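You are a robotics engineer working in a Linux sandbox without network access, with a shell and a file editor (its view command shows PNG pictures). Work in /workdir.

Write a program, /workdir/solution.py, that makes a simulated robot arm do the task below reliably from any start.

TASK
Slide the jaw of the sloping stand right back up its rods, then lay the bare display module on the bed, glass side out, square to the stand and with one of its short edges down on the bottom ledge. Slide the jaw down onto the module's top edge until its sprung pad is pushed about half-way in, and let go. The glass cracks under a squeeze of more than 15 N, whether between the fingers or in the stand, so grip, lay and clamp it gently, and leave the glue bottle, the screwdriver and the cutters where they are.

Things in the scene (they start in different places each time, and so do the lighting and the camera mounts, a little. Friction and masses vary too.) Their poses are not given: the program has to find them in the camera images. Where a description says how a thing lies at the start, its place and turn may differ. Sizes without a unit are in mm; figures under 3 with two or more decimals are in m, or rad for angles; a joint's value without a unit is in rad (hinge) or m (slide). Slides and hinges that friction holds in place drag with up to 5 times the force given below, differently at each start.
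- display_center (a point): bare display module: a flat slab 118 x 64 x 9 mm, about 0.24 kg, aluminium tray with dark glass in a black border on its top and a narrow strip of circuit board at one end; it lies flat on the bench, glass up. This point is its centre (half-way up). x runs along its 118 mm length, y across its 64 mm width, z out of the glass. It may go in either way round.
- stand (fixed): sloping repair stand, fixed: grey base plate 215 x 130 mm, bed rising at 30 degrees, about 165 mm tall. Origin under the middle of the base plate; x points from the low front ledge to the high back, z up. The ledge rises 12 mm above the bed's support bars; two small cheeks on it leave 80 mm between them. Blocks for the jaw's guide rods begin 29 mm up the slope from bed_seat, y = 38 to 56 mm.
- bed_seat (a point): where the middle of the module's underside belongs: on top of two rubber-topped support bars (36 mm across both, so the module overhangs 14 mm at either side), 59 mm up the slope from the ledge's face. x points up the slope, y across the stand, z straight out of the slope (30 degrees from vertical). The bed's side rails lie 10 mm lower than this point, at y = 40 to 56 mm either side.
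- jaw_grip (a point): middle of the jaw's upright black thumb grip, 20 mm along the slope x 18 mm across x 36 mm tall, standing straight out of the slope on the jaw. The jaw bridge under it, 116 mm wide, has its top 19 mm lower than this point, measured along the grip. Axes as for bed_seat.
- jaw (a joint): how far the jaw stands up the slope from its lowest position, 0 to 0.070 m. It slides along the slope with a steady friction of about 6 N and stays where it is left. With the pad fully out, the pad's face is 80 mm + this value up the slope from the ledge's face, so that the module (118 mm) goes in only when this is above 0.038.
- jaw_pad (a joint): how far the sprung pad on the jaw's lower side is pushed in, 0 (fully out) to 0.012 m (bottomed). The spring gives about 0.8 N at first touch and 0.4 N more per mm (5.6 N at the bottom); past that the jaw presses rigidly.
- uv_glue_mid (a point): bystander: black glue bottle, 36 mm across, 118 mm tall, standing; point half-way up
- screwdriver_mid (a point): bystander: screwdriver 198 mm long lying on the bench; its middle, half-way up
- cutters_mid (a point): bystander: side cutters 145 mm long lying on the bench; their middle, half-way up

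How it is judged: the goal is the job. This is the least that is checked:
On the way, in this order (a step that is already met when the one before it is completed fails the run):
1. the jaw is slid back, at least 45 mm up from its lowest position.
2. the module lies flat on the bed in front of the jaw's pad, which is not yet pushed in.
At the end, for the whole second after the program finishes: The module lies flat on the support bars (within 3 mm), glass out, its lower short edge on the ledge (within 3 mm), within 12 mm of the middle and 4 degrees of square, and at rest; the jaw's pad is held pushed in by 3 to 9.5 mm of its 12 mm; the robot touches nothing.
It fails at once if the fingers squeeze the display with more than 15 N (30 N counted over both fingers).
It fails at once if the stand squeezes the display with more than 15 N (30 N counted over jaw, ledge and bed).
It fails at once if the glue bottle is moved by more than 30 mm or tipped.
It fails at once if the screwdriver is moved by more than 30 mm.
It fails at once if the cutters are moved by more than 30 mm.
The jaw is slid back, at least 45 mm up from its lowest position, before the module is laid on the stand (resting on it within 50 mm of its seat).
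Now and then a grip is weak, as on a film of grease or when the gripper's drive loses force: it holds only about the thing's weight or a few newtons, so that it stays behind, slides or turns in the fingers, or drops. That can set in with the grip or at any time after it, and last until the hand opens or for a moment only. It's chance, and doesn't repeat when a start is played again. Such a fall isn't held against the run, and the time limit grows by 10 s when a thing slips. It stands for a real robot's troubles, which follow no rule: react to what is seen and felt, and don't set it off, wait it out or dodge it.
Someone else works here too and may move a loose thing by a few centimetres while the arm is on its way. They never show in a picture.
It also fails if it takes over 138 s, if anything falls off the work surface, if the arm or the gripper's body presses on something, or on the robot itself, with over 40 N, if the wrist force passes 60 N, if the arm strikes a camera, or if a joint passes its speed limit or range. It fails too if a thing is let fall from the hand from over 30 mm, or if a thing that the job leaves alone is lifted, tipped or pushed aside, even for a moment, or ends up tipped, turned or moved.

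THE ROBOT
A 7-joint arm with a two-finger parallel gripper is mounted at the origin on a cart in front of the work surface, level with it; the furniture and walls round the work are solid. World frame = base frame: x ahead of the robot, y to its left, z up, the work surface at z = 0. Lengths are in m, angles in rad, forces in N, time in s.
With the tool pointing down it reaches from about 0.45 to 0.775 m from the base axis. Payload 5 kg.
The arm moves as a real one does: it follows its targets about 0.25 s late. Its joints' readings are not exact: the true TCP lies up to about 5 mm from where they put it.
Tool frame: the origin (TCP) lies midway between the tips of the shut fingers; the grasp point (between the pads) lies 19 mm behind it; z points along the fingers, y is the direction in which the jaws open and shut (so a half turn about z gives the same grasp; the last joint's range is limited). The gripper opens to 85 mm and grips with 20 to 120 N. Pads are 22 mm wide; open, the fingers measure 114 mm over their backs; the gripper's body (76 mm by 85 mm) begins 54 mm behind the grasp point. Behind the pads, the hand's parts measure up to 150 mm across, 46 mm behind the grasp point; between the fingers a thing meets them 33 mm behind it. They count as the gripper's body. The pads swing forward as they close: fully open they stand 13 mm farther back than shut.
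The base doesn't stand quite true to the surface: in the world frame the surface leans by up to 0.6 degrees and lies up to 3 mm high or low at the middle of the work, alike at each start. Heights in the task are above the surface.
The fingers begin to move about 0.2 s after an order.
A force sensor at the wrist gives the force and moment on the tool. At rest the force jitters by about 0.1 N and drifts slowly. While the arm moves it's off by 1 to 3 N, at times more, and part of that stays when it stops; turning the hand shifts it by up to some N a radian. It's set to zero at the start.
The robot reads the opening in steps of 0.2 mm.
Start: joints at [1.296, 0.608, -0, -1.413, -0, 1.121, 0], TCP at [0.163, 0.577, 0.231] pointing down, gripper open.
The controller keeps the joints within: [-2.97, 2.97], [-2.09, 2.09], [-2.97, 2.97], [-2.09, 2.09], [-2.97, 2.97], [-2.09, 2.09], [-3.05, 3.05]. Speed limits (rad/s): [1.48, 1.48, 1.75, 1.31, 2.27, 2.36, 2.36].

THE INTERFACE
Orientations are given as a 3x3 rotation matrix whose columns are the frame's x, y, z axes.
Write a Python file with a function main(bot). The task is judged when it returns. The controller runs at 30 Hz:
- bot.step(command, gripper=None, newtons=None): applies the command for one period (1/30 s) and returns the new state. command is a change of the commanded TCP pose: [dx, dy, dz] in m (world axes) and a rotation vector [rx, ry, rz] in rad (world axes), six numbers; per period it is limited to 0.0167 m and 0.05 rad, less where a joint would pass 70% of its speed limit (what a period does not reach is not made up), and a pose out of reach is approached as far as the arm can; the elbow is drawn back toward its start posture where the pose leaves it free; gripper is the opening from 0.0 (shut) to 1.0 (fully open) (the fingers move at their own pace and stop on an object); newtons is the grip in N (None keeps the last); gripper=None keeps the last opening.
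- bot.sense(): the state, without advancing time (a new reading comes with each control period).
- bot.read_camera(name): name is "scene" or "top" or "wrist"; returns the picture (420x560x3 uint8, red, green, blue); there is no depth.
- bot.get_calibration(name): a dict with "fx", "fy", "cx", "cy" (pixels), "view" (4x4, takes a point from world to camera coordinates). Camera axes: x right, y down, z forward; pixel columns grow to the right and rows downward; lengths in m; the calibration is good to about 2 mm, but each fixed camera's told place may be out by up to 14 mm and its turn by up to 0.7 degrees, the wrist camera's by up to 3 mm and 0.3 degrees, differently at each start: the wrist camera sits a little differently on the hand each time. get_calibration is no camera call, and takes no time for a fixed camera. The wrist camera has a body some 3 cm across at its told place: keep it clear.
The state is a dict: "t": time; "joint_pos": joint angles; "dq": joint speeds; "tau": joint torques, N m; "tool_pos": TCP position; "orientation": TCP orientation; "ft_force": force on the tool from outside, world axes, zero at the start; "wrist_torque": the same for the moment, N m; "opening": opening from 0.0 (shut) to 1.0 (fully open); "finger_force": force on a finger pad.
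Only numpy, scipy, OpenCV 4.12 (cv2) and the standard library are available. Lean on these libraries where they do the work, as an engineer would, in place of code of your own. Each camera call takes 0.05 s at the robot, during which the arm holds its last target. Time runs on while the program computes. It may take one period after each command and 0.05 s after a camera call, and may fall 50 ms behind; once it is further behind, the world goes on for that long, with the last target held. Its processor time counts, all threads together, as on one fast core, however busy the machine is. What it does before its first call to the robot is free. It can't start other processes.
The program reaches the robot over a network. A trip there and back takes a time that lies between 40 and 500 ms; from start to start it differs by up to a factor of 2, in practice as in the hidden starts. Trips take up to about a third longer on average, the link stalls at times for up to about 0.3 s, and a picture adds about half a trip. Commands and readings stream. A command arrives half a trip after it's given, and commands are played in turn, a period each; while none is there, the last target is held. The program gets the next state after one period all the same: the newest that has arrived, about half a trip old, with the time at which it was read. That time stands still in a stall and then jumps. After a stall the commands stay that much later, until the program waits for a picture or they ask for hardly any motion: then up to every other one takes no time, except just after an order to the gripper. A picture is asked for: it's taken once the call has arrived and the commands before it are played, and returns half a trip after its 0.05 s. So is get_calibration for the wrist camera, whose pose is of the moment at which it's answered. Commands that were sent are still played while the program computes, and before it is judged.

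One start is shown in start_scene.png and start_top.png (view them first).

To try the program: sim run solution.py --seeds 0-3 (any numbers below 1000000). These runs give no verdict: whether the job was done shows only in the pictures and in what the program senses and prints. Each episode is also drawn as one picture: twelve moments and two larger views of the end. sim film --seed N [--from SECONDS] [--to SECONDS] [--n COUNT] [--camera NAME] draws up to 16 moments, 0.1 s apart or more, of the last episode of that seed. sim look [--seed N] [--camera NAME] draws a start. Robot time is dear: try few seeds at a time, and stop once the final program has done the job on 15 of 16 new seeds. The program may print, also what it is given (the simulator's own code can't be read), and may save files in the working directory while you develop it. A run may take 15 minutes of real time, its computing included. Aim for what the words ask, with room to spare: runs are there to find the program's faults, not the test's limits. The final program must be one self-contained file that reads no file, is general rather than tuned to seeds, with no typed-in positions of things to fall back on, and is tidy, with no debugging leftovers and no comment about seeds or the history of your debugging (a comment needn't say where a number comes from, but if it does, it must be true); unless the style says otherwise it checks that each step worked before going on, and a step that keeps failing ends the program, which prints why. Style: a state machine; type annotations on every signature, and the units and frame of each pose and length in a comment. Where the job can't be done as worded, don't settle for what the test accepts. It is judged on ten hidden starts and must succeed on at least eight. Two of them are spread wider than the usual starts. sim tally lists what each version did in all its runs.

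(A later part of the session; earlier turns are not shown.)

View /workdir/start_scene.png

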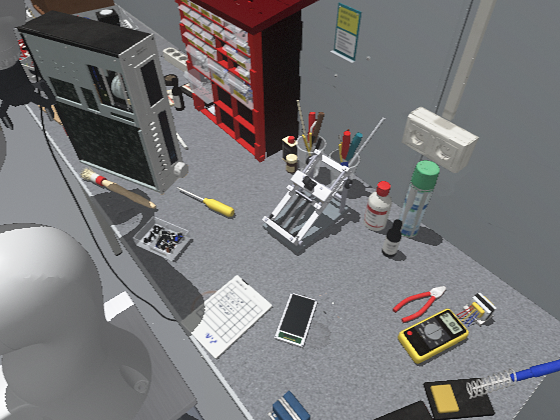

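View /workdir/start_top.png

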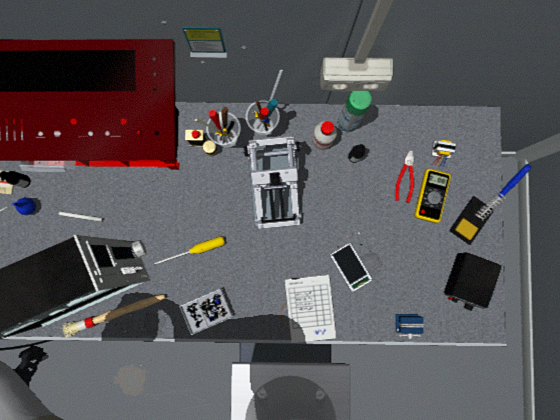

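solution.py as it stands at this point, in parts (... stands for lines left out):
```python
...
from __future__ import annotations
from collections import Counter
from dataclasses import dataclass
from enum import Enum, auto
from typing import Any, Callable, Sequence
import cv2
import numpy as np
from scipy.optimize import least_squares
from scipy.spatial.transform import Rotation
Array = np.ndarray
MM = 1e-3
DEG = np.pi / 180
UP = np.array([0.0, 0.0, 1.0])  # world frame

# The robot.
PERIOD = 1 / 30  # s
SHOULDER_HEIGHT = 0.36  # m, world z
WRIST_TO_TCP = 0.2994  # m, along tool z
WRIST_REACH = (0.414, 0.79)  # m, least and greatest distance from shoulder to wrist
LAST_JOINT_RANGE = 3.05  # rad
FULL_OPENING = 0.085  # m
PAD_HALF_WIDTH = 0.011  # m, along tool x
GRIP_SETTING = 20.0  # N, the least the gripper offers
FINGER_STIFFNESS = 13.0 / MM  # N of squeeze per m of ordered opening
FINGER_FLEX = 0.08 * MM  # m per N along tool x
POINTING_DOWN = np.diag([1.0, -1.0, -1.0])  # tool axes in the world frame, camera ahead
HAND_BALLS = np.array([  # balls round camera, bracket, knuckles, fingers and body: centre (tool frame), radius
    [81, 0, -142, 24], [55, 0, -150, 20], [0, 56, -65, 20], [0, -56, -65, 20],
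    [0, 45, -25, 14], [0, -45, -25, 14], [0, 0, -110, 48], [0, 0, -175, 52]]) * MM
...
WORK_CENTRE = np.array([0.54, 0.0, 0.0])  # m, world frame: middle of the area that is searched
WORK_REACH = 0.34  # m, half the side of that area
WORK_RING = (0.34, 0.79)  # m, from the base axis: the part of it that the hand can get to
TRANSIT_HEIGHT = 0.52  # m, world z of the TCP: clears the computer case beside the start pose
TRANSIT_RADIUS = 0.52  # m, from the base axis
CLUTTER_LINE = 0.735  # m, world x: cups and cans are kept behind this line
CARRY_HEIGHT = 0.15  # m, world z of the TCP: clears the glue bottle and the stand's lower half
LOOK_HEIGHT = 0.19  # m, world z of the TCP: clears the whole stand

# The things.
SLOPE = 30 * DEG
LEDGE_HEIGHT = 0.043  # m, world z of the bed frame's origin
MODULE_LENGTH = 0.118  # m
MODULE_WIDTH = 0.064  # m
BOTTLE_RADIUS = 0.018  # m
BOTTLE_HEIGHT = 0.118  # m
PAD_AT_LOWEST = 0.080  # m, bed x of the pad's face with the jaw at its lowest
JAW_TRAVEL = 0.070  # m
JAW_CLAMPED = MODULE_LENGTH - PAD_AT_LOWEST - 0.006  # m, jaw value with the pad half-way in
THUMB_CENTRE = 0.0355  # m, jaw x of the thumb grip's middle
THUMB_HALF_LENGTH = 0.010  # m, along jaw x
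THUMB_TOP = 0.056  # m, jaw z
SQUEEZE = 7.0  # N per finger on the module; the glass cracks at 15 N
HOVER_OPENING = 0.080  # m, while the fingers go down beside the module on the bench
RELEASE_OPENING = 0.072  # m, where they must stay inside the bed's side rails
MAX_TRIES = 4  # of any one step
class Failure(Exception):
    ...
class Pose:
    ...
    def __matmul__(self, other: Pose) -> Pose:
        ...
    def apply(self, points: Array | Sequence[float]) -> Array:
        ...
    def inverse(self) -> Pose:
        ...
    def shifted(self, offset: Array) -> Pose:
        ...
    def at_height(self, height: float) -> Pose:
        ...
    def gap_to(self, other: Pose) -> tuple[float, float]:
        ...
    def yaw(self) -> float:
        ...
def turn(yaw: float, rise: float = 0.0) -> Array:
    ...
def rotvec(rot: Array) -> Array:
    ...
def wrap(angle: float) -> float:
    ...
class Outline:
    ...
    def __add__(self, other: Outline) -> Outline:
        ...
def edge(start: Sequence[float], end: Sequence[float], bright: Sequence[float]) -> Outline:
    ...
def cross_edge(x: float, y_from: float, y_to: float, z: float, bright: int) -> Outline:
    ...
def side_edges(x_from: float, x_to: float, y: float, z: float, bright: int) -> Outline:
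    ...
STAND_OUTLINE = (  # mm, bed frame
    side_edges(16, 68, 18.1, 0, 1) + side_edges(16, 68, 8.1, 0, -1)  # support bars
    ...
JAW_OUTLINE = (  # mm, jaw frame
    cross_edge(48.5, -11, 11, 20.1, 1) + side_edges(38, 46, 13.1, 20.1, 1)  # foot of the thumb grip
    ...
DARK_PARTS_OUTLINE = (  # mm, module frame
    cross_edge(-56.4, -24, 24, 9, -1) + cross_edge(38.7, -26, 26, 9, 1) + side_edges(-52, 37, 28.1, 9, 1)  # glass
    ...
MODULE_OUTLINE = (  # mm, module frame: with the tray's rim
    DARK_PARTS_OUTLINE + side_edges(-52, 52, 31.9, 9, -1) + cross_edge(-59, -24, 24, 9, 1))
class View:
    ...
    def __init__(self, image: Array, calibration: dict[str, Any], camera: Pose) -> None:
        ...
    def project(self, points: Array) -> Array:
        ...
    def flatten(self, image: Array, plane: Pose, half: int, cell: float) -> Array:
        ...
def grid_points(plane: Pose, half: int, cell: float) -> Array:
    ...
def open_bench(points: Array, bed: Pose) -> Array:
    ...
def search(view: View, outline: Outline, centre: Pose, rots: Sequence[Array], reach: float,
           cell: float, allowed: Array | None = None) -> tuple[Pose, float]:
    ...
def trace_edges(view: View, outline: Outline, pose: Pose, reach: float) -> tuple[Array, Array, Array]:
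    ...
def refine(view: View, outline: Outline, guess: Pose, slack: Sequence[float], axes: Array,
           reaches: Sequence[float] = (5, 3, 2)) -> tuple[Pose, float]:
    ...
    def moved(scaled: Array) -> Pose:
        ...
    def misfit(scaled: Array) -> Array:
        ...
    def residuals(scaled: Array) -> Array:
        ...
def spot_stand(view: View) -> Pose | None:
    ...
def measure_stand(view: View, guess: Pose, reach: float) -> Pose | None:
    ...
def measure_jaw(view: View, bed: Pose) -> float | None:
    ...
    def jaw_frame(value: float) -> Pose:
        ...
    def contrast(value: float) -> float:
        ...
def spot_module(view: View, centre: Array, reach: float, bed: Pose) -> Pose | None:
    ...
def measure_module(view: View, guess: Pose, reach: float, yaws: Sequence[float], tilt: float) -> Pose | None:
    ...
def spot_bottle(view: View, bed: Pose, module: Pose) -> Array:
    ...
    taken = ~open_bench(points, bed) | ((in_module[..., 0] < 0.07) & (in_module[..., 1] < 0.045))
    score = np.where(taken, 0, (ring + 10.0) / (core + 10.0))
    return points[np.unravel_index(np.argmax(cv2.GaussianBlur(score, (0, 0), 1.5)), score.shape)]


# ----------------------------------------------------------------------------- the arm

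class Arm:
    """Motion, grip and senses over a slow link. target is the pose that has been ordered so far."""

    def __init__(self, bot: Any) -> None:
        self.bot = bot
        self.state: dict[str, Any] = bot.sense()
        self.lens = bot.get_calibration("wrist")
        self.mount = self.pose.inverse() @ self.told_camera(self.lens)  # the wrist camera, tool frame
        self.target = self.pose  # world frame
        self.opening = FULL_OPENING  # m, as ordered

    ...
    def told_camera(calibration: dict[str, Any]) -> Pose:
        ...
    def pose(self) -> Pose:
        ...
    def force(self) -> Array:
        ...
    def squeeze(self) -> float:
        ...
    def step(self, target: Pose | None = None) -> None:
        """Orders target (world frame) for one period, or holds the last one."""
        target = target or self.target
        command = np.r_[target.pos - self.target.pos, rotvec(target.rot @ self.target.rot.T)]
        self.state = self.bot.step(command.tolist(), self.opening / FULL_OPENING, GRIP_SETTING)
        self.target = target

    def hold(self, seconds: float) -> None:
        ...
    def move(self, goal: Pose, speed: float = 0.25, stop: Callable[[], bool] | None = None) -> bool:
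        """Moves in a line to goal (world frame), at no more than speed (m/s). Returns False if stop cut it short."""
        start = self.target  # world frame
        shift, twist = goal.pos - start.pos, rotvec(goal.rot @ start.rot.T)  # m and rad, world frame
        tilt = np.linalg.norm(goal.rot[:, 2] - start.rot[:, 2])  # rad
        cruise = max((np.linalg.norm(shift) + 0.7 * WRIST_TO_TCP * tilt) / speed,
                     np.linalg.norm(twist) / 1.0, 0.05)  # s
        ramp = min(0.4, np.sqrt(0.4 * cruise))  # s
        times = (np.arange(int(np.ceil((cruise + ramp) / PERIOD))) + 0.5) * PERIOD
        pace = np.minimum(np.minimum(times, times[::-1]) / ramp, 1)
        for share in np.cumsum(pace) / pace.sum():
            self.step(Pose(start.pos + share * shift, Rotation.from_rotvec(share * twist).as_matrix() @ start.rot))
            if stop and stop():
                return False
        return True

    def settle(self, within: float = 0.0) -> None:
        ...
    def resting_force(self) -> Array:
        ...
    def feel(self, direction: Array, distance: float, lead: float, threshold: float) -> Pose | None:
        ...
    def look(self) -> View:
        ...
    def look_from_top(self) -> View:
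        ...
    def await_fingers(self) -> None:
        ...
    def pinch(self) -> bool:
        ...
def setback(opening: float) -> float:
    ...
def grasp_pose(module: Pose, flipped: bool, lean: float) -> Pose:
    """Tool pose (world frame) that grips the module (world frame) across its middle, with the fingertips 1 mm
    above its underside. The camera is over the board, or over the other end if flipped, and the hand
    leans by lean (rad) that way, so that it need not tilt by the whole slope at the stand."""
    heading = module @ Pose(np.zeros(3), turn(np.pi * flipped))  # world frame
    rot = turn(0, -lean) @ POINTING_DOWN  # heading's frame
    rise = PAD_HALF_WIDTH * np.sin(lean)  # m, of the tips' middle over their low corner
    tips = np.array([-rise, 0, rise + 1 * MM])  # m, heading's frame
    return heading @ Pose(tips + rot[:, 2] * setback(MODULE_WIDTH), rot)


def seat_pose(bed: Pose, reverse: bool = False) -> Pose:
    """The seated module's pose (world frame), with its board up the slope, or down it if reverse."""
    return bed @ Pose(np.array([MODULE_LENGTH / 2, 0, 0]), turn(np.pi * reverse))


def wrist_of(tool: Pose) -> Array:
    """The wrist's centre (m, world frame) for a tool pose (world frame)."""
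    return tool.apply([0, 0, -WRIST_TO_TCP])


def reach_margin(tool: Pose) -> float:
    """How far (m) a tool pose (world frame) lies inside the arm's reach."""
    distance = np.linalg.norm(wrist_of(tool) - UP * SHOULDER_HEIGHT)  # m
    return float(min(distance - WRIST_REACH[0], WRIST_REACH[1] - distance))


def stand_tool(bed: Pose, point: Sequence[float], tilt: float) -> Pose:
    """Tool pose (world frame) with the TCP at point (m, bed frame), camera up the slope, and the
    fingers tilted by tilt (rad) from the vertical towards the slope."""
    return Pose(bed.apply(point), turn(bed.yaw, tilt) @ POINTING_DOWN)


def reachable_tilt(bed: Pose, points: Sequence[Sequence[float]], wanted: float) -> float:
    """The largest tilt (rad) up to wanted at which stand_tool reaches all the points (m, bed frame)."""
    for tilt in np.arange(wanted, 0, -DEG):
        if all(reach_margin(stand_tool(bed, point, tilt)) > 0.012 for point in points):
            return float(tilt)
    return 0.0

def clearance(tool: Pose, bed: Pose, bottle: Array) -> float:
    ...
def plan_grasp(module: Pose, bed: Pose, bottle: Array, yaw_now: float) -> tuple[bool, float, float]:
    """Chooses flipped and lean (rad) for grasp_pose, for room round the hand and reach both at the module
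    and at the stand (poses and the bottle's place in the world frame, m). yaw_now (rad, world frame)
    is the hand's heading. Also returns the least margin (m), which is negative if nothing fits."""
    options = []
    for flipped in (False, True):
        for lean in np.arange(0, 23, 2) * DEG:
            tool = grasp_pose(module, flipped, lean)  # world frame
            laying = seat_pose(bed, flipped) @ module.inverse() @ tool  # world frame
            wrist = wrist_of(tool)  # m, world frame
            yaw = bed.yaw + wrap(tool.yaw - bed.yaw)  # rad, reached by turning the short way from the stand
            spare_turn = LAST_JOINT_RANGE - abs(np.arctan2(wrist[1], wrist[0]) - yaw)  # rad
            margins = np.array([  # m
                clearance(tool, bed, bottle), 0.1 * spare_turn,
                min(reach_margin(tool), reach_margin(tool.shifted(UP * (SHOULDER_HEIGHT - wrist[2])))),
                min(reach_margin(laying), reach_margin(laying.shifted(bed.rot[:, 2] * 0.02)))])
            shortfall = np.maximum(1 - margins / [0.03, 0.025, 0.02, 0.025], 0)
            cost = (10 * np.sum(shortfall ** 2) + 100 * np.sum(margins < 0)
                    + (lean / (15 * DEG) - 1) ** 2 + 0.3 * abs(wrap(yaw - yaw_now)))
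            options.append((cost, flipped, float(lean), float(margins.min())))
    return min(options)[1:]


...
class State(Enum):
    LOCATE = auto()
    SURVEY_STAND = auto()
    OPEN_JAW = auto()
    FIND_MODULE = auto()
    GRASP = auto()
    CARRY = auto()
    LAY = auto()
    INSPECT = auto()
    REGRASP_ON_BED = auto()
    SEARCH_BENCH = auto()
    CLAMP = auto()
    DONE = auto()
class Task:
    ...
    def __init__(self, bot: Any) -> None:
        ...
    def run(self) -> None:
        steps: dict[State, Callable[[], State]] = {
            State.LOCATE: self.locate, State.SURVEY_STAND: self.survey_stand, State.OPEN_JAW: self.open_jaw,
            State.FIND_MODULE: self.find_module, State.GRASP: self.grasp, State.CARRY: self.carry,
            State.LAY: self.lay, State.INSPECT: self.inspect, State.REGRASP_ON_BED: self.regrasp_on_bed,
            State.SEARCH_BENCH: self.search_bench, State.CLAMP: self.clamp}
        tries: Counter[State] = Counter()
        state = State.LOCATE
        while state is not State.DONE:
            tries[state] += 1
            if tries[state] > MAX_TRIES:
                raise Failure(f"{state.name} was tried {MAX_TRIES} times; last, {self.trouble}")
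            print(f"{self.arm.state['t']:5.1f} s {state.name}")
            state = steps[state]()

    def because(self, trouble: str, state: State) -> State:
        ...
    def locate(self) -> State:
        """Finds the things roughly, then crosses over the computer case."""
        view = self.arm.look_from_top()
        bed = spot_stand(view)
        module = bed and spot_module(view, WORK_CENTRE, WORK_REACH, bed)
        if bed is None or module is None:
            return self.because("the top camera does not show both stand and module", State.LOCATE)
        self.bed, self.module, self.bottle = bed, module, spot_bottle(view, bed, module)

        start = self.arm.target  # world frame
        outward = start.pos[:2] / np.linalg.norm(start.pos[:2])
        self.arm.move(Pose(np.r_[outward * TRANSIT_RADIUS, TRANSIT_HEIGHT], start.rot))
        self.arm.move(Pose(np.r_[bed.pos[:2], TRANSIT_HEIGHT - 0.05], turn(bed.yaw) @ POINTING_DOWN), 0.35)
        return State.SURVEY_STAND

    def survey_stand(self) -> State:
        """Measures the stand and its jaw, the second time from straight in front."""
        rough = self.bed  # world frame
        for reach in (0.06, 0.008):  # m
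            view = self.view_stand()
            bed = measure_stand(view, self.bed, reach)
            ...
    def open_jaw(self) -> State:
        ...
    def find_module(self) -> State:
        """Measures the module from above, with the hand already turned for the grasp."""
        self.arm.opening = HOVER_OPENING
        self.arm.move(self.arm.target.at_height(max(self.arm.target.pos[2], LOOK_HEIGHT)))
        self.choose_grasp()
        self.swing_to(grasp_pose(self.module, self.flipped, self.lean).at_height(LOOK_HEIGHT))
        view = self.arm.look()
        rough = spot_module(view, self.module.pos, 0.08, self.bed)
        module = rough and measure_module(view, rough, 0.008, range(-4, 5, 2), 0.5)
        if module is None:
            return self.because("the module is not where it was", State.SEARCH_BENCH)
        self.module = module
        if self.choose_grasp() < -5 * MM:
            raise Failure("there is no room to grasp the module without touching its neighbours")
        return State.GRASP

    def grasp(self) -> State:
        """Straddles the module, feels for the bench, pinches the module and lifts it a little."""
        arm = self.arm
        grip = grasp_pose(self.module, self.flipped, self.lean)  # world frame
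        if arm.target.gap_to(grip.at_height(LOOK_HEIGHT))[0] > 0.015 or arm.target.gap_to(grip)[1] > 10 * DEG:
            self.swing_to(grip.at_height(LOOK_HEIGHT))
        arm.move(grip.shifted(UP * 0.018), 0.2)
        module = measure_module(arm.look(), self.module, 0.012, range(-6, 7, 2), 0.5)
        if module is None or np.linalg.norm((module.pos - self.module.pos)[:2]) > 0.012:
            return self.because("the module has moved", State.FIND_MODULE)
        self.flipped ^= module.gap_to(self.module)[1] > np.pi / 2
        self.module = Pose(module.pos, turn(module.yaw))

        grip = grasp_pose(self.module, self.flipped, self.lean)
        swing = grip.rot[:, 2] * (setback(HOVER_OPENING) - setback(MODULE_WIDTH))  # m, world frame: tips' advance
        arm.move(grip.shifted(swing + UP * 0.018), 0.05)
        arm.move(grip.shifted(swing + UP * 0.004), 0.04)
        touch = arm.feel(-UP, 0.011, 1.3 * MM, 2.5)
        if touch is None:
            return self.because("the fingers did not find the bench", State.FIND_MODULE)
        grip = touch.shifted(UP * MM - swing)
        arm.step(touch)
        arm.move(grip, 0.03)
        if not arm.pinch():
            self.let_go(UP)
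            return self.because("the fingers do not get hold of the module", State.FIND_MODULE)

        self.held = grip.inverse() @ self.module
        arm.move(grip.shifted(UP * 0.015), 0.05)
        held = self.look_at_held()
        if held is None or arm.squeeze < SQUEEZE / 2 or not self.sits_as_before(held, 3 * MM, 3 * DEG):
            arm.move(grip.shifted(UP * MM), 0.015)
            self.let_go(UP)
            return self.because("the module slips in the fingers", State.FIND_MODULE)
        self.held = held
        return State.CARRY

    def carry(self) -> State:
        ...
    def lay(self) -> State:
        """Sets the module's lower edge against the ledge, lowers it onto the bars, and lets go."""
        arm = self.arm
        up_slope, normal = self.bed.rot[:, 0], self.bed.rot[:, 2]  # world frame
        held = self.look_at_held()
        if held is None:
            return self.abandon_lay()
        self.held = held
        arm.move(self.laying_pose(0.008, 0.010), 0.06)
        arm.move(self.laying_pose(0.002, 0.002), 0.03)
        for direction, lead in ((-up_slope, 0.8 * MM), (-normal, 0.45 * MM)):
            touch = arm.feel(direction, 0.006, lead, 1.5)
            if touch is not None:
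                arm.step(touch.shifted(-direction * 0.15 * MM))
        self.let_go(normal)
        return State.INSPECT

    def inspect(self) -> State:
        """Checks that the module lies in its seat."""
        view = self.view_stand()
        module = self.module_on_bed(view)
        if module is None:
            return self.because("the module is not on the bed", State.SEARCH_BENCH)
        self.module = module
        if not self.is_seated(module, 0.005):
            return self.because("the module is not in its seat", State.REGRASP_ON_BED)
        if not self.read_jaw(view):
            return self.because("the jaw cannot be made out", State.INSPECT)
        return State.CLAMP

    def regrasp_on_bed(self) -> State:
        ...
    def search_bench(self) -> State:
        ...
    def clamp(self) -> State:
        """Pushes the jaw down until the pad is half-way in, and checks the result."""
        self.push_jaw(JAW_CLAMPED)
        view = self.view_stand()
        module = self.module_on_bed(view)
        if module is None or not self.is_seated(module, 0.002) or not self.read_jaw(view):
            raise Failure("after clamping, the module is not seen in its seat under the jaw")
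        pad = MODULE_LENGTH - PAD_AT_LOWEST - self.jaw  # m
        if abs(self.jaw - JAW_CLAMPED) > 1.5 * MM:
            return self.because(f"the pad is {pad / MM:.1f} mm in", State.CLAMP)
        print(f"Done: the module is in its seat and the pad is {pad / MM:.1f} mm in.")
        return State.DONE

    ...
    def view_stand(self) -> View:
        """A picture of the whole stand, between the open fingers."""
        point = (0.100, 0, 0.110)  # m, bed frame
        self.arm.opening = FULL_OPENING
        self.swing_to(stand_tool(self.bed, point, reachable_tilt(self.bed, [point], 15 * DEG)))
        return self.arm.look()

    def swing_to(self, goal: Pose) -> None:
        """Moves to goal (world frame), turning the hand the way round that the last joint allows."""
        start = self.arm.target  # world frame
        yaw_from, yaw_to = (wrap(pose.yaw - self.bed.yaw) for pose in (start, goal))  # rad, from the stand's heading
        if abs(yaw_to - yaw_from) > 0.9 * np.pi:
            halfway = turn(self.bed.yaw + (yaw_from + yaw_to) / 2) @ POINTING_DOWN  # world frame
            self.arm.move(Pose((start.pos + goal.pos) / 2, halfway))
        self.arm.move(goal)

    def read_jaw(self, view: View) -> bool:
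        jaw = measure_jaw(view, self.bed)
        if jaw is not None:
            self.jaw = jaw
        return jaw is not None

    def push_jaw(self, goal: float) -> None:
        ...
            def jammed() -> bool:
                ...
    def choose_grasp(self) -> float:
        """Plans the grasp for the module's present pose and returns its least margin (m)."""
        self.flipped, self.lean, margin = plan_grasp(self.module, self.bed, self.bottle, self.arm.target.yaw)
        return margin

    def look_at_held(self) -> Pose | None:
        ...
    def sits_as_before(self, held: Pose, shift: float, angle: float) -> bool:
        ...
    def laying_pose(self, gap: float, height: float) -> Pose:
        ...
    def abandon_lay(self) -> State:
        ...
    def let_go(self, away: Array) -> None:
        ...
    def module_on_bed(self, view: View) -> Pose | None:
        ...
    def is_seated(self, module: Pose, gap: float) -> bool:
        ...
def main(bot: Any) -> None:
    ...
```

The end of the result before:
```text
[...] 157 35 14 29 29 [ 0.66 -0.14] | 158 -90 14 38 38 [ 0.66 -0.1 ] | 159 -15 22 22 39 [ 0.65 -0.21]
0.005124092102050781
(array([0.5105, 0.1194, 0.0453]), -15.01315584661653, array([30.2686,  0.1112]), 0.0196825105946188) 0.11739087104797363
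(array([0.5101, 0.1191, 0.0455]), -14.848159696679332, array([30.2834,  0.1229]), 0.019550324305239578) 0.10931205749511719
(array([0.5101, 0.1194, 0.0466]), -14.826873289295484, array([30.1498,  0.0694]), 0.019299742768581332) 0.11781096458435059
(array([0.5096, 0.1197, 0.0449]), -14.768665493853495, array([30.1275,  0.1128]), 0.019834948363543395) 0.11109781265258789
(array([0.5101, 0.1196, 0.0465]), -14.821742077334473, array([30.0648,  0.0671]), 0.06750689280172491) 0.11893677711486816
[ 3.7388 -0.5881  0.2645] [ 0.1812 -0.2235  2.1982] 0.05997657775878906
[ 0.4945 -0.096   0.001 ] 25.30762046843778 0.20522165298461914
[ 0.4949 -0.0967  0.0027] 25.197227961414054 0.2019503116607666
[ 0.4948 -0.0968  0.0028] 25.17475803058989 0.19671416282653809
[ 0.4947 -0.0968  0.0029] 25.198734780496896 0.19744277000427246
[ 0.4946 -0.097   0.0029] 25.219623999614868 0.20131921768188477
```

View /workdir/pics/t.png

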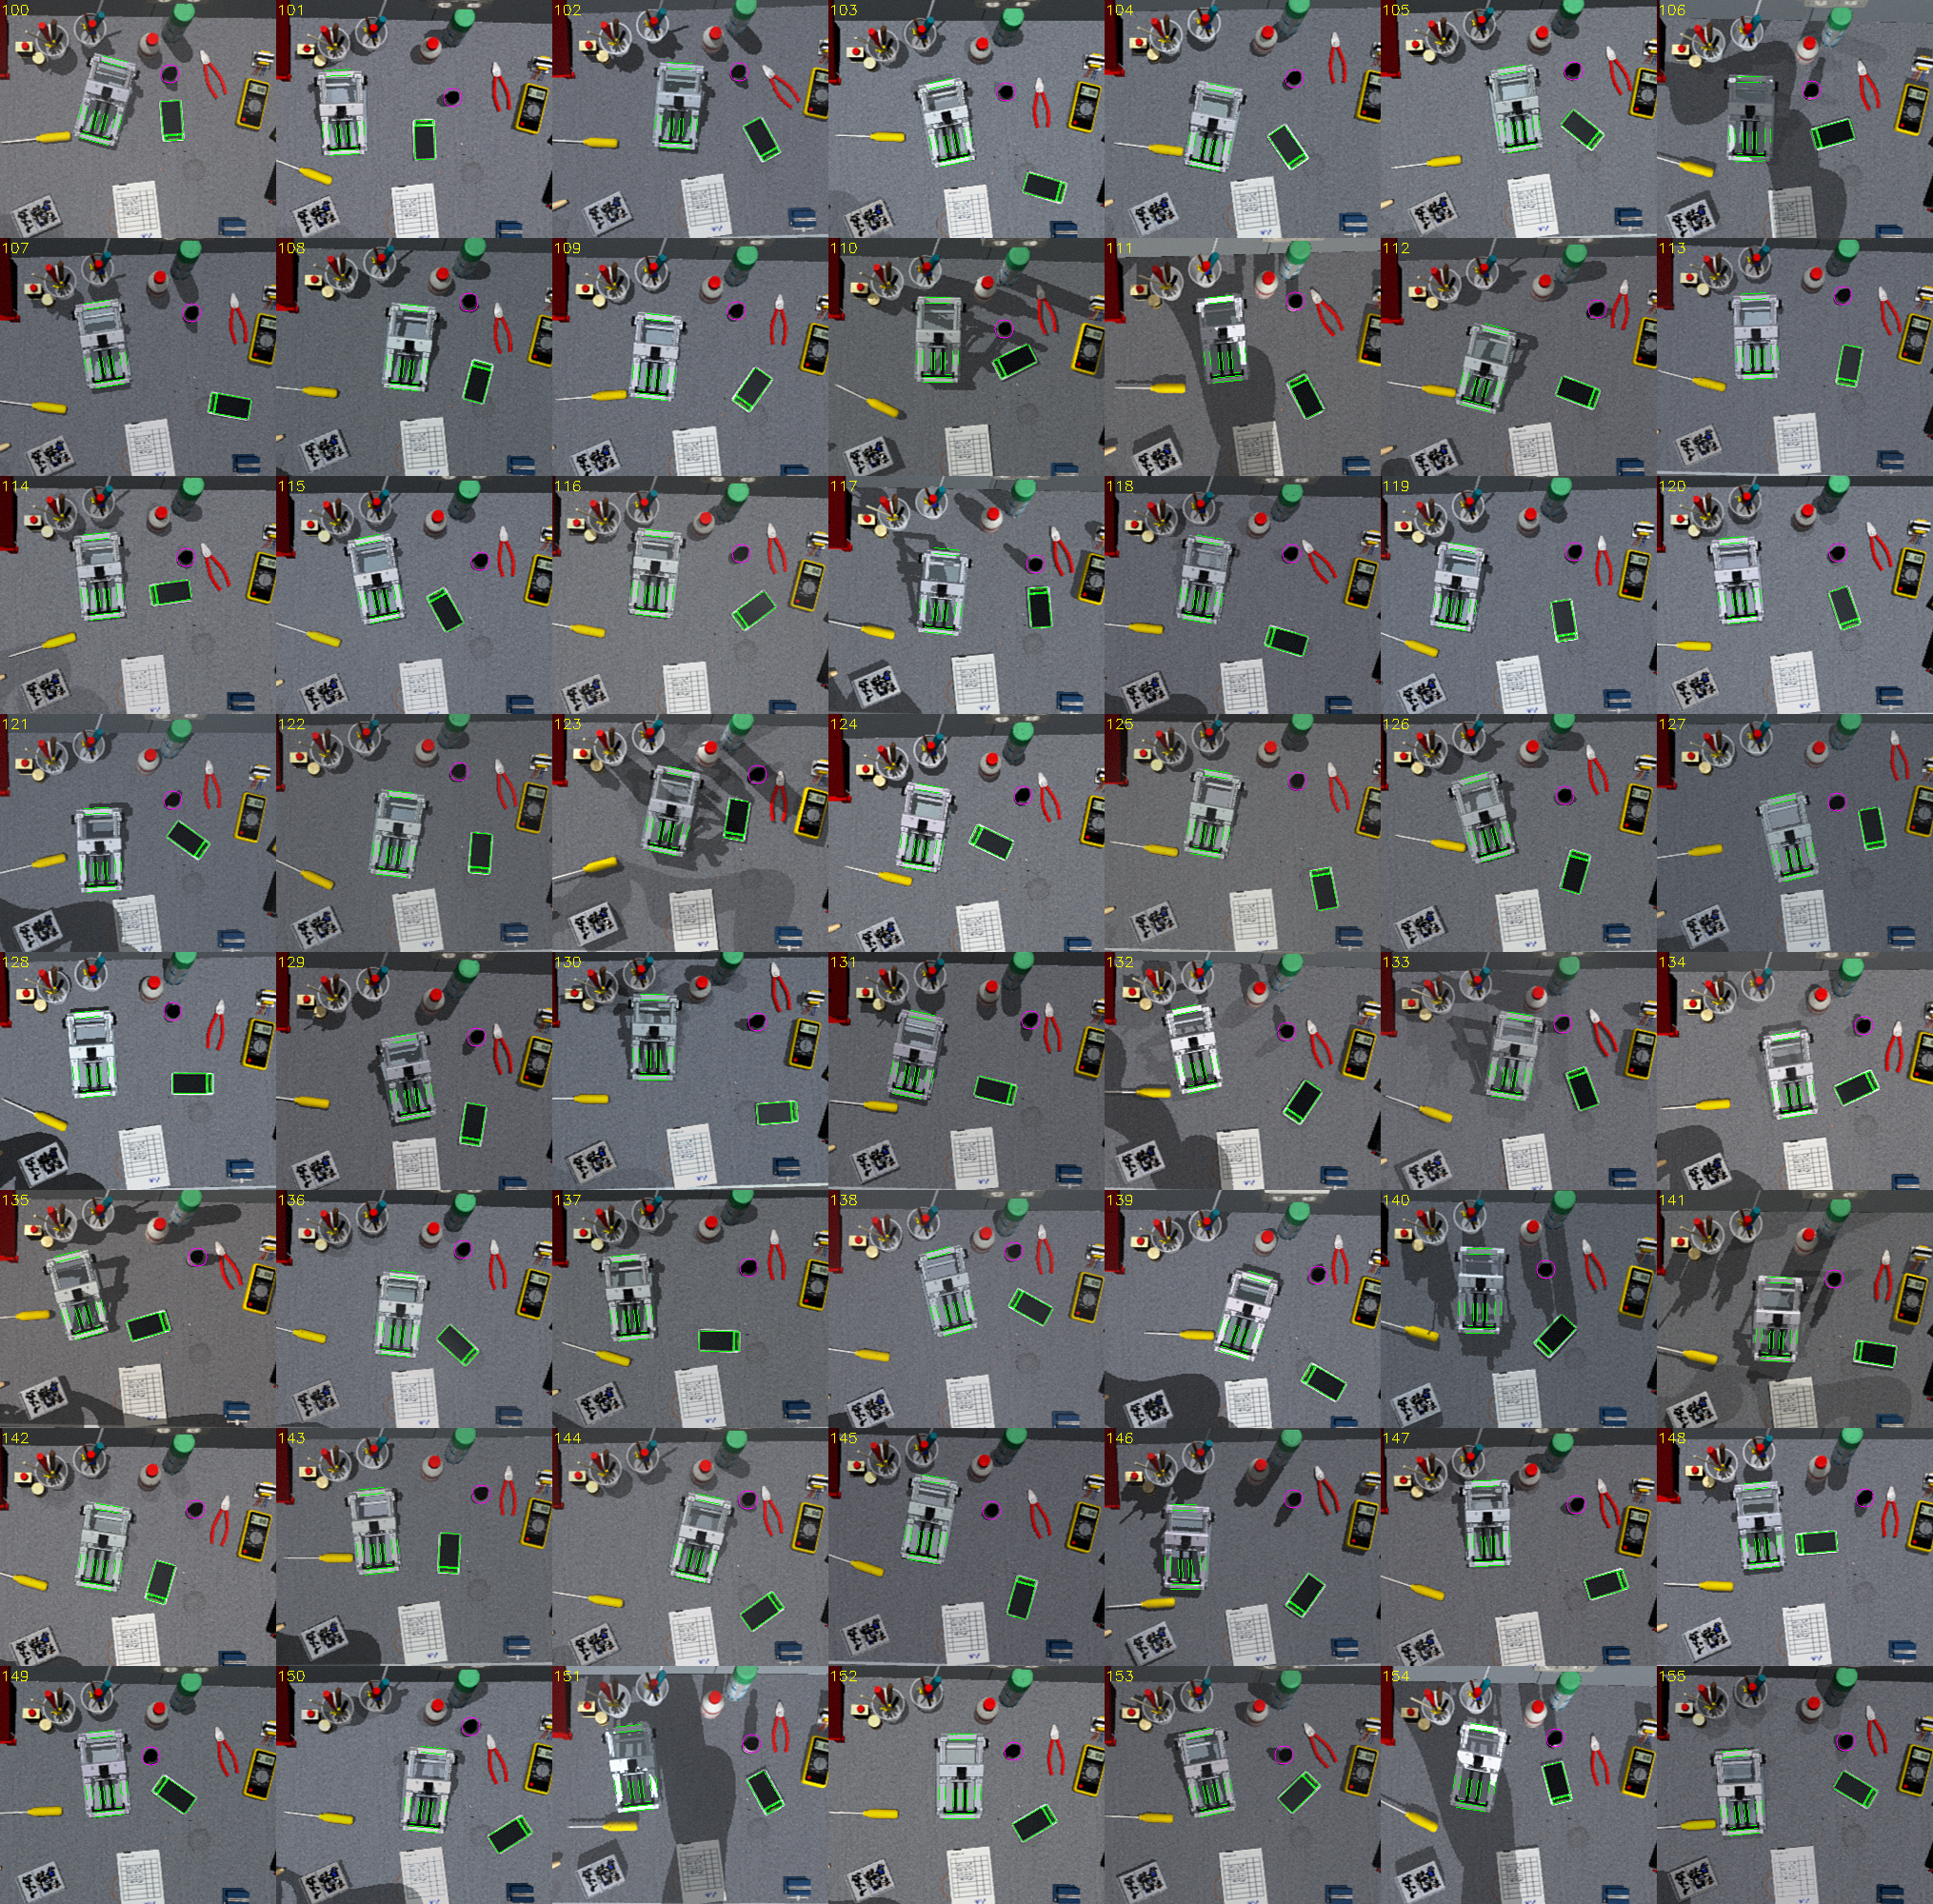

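```bash
cd /workdir; python3 - <<'E'
s=open('solution.py').read()
a=s.index('    def swing_to');b=s.index('    def read_jaw')
s=s[:a]+s[b:]
s=s.replace('self.swing_to(','self.arm.move(')
s=s.replace('''        shift, twist = goal.pos - start.pos, rotvec(goal.rot @ start.rot.T)  # m and rad, world frame
        tilt = np.linalg.norm(goal.rot[:, 2] - start.rot[:, 2])  # rad
        cruise = max((np.linalg.norm(shift) + 0.7 * WRIST_TO_TCP * tilt) / speed,
                     np.linalg.norm(twist) / 1.0, 0.05)  # s
''','''        shift = goal.pos - start.pos  # m, world frame
        spin = heading(goal) - heading(start)  # rad, about world z
        tilt = rotvec(turn(-spin) @ goal.rot @ start.rot.T)  # rad, world frame: the rest of the turn
        cruise = max((np.linalg.norm(shift) + 0.7 * WRIST_TO_TCP * np.linalg.norm(tilt)) / speed,
                     abs(spin) / SPIN_SPEED, 0.05)  # s
''')
s=s.replace('''            self.step(Pose(start.pos + share * shift, Rotation.from_rotvec(share * twist).as_matrix() @ start.rot))
''','''            rot = turn(share * spin) @ Rotation.from_rotvec(share * tilt).as_matrix() @ start.rot
            self.step(Pose(start.pos + share * shift, rot))
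''')
a=s.index('def wrist_of');b=s.index('def reach_margin')
s=s[:a]+s[b:]
s=s.replace('''class Arm:
''','''def wrist_of(tool: Pose) -> Array:
    """The wrist's centre (m, world frame) for a tool pose (world frame)."""
    return tool.apply([0, 0, -WRIST_TO_TCP])


def last_joint(tool: Pose) -> float:
    """Roughly the last joint's angle (rad) for a tool pose (world frame)."""
    wrist = wrist_of(tool)  # m, world frame
    return wrap(np.arctan2(wrist[1], wrist[0]) - tool.yaw)


def heading(tool: Pose) -> float:
    """The tool's yaw (rad, world frame), unwrapped so that turning between two never passes the last joint's stop."""
    wrist = wrist_of(tool)  # m, world frame
    return float(np.arctan2(wrist[1], wrist[0])) - last_joint(tool)


class Arm:
''')
s=s.replace('''    heading = module @ Pose(np.zeros(3), turn(np.pi * flipped))  # world frame
    rot = turn(0, -lean) @ POINTING_DOWN  # heading's frame''','''    facing = module @ Pose(np.zeros(3), turn(np.pi * flipped))  # world frame
    rot = turn(0, -lean) @ POINTING_DOWN  # facing's frame''').replace("# m, heading's frame\n    return heading @","# m, facing's frame\n    return facing @")
s=s.replace('''            yaw = bed.yaw + wrap(tool.yaw - bed.yaw)  # rad, reached by turning the short way from the stand
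            spare_turn = LAST_JOINT_RANGE - abs(np.arctan2(wrist[1], wrist[0]) - yaw)  # rad
''','''            spare_turn = LAST_JOINT_RANGE - abs(last_joint(tool))  # rad
''').replace("0.3 * abs(wrap(yaw - yaw_now))","0.3 * abs(heading(tool) - yaw_now)").replace("self.bottle, self.arm.target.yaw)","self.bottle, heading(self.arm.target))")
s=s.replace("FULL_OPENING = 0.085","SPIN_SPEED = 1.0  # rad/s, of the hand about the vertical\nFULL_OPENING = 0.085")
s=s.replace("        self.opening = FULL_OPENING  # m, as ordered\n","        self.opening = FULL_OPENING  # m, wanted from the next step on\n        self.sent_opening: float | None = None  # m\n")
s=s.replace('''        self.state = self.bot.step(command.tolist(), self.opening / FULL_OPENING, GRIP_SETTING)
        self.target = target
''','''        grip = () if self.opening == self.sent_opening else (self.opening / FULL_OPENING, GRIP_SETTING)
        self.state = self.bot.step(command.tolist(), *grip)
        self.target, self.sent_opening = target, self.opening
''')
s=s.replace("            self.arm.move(grip.at_height(LOOK_HEIGHT))","            arm.move(grip.at_height(LOOK_HEIGHT))").replace("        self.arm.move(Pose(np.r_[centre","        arm.move(Pose(np.r_[centre")
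s=s.replace("LEDGE_HEIGHT = 0.043","LEDGE_HEIGHT = 0.044")
open('solution.py','w').write(s)
E
cat > dev/wrap.py <<'E'

# ---- development logging
import pickle as _pk, time as _tm, glob as _gl
_L=dict(log=[],pics=[],ev=[]);_tag=['']
def _ev(*a):print('       *',*a)
def _wrap(cls,name,after=None,tag=None):
    f=getattr(cls,name)
    def g(self,*a,**k):
        old=_tag[0];n=len(_L['log'])
        if tag:_tag[0]=old+'/'+tag
        r=f(self,*a,**k);_tag[0]=old
        if after:after(self,a,r,n)
        return r
    setattr(cls,name,g)
_r=lambda x,k=1:np.round(x,k).tolist()
_wrap(Arm,'step',lambda s,a,r,n:_L['log'].append(dict(s.state,cp=s.target.pos,cR=s.target.rot,g=s.opening,tag=_tag[0])))
_wrap(Arm,'look',lambda s,a,r,n:_L['pics'].append((r.image,s.lens,r.camera.pos,r.camera.rot,s.state,_tag[0])))
def _feel(s,a,r,n):
    _L['ev'].append((_tag[0],len(_L['log']),None if r is None else round(float((r.pos-_L['log'][n]['cp'])@a[0]*1e3),2)))
_wrap(Arm,'feel',_feel,'feel')
_wrap(Arm,'pinch',lambda s,a,r,n:_ev('pinch',_r(s.opening*1e3,2),_r(s.squeeze)),'pinch')
_wrap(Task,'read_jaw',lambda s,a,r,n:_ev('jaw',r,_r(getattr(s,'jaw',0)*1e3)))
def _held(s,a,r,n):
    c=r and s.held.inverse()@r;_ev('held',c and (_r(c.pos*1e3),_r(rotvec(c.rot)/DEG)),_r(s.arm.squeeze))
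_wrap(Task,'look_at_held',_held)
def _onbed(s,a,r,n):
    c=r and seat_pose(s.bed,r.rot[:,0]@s.bed.rot[:,0]<0);c=r and Pose(s.bed.rot.T@(r.pos-c.pos),c.rot.T@r.rot);_ev('onbed',c and (_r(c.pos*1e3),_r(rotvec(c.rot)/DEG)))
_wrap(Task,'module_on_bed',_onbed)
_wrap(Task,'choose_grasp',lambda s,a,r,n:_ev('plan',_r(s.module.pos,3),round(s.module.yaw/DEG),s.flipped,round(s.lean/DEG),round(r*1e3)))
for _n in 'locate open_jaw find_module grasp carry lay inspect regrasp_on_bed search_bench clamp'.split():_wrap(Task,_n,None,_n)
_wrap(Task,'survey_stand',lambda s,a,r,n:_ev('bed',_r(s.bed.pos,4),_r(s.bed.yaw/DEG),_r(np.arcsin(s.bed.rot[2,:2])/DEG,2)),'survey')
_refine=refine;_sh=[]
def refine(*a):
    r=_refine(*a);_sh.append((_tag[0],len(a[1].points),round(r[1],2)));return r
_main=main
def main(bot):
    try:_main(bot)
    finally:
        L=_L['log'];_L['sh']=_sh;f='/workdir/data/run%03d.pkl'%len(_gl.glob('/workdir/data/run*.pkl'));f=f[:-4]+'_%d.pkl'%(_tm.time()*1000%1e6);_pk.dump(_L,open(f,'wb'));print(f)
        F=np.array([x['ft_force'] for x in L]);out=[]
        for t,i,d in _L['ev']:out.append(f"{t}:{d}mm {np.linalg.norm(F[i-5:i+28]-F[i-15],axis=1).max():.0f}N")
        print(*out,sep=' | ')
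        print('max squeeze',max([x['finger_force'] for x in L if x['g']>.06 and x['g']<.066]+[0]),'max q',_r(np.abs([x['joint_pos'] for x in L]).max(0),2))
        for t in('/open_jaw','/clamp'):
            G=[x['ft_force'] for x in L if x['tag']==t]
            if G:print(t,'%.0fN'%np.linalg.norm(np.array(G)-G[0],axis=1).max(),end=' ')
        print('shares',{n:[v for t,m,v in _sh if m==n and (n!=len(MODULE_OUTLINE.points) or v>.5)] for n in(len(STAND_OUTLINE.points),len(JAW_OUTLINE.points),len(MODULE_OUTLINE.points))})
E
cat > dev/go.sh <<'E'
cd /workdir; cat solution.py dev/wrap.py > dev/logged.py; sim run dev/logged.py --seeds $1
E
bash dev/go.sh 0-1
```

```text
seed 0: ran (82.03 s, 1.65 s of it while the program computed)
  peaks (forces smoothed over 0.04 s; joint_speed as a share of its limit): {'wrist_N': 20.34, 'joint_speed': 0.42}
  printed:
      0.0 s LOCATE
      5.6 s SURVEY_STAND
           * jaw True 19.8
           * bed [0.5101, 0.1194, 0.0459] -14.9 [30.2, 0.1]
     10.8 s OPEN_JAW
           * jaw True 70.4
     27.2 s FIND_MODULE
           * plan [0.493, -0.093, 0.0] 25 False 14 51
           * plan [0.495, -0.097, 0.002] 25 False 14 54
     31.1 s GRASP
           * pinch 63.5 4.0
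           * held ([-0.1, -0.6, -0.0], [-0.2, -0.3, 0.1]) 4.0
     48.6 s CARRY
     52.4 s LAY
           * held ([-0.1, -0.1, 0.1], [-0.1, 0.0, 0.0]) 4.0
     62.0 s INSPECT
           * onbed ([1.3, 0.4, 0.5], [0.1, -0.2, 0.0])
           * jaw True 70.3
     64.3 s CLAMP
           * onbed ([1.3, 0.4, 0.5], [0.1, -0.2, 0.0])
           * jaw True 31.7
    Done: the module is in its seat and the pad is 6.3 mm in.
    /workdir/data/run000_108271.pkl
    /open_jaw:7.36mm 14N | /grasp:5.37mm 18N | /lay:0.64mm 6N | /lay:0.64mm 12N | /clamp:4.85mm 12N
    max squeeze 4.420379251241684 max q [1.3, 0.92, 0.41, 1.88, 0.2, 1.71, 0.65]
    /open_jaw 19N /clamp 20N shares {279: [0.98, 0.88], 57: [1.0, 1.0, 0.95, 1.0], 267: [1.0, 0.71, 0.99, 0.69, 1.0, 0.85, 0.85, 0.58, 0.97, 0.68, 0.97, 0.75]}
seed 1: ran (89.88 s, 0.87 s of it while the program computed)
  peaks (forces smoothed over 0.04 s; joint_speed as a share of its limit): {'wrist_N': 20.78, 'joint_speed': 0.42}
  printed:
      0.0 s LOCATE
      5.4 s SURVEY_STAND
           * jaw True 8.7
           * bed [0.5271, 0.0221, 0.0464] 15.2 [30.11, -0.3]
     11.3 s OPEN_JAW
           * jaw True 70.9
     30.1 s FIND_MODULE
           * plan [0.582, -0.13, 0.0] -135 True 8 24
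           * plan [0.583, -0.134, 0.003] -135 True 8 28
     33.4 s GRASP
           * pinch 63.5 4.2
           * held ([0.1, -2.3, -0.0], [0.7, -0.1, 0.0]) 4.2
     52.2 s CARRY
     55.7 s LAY
           * held ([0.2, 0.1, -0.0], [-0.1, -0.1, 0.0]) 4.2
     67.7 s INSPECT
           * onbed ([0.5, -0.2, 0.3], [0.3, -0.1, 0.0])
           * jaw True 70.9
     70.7 s CLAMP
           * onbed ([0.1, -0.1, 0.2], [0.2, 0.3, 0.0])
           * jaw True 31.4
    Done: the module is in its seat and the pad is 6.6 mm in.
    /workdir/data/run001_120002.pkl
    /open_jaw:6.91mm 14N | /grasp:4.25mm 18N | /lay:1.28mm 6N | /lay:0.91mm 11N | /clamp:5.68mm 12N
    max squeeze 4.453791975975037 max q [1.3, 1.0, 0.42, 1.97, 0.26, 1.71, 0.92]
    /open_jaw 20N /clamp 21N shares {279: [0.85, 0.84], 57: [1.0, 0.98, 0.98, 1.0], 267: [1.0, 0.77, 0.86, 0.67, 0.81, 0.73, 0.81, 0.68, 0.75, 0.9, 0.75, 0.98]}
seed 0 drawn, picture: /workdir/pics/film_6_0.png
seed 1 drawn, picture: /workdir/pics/film_6_1.png
2 run
```

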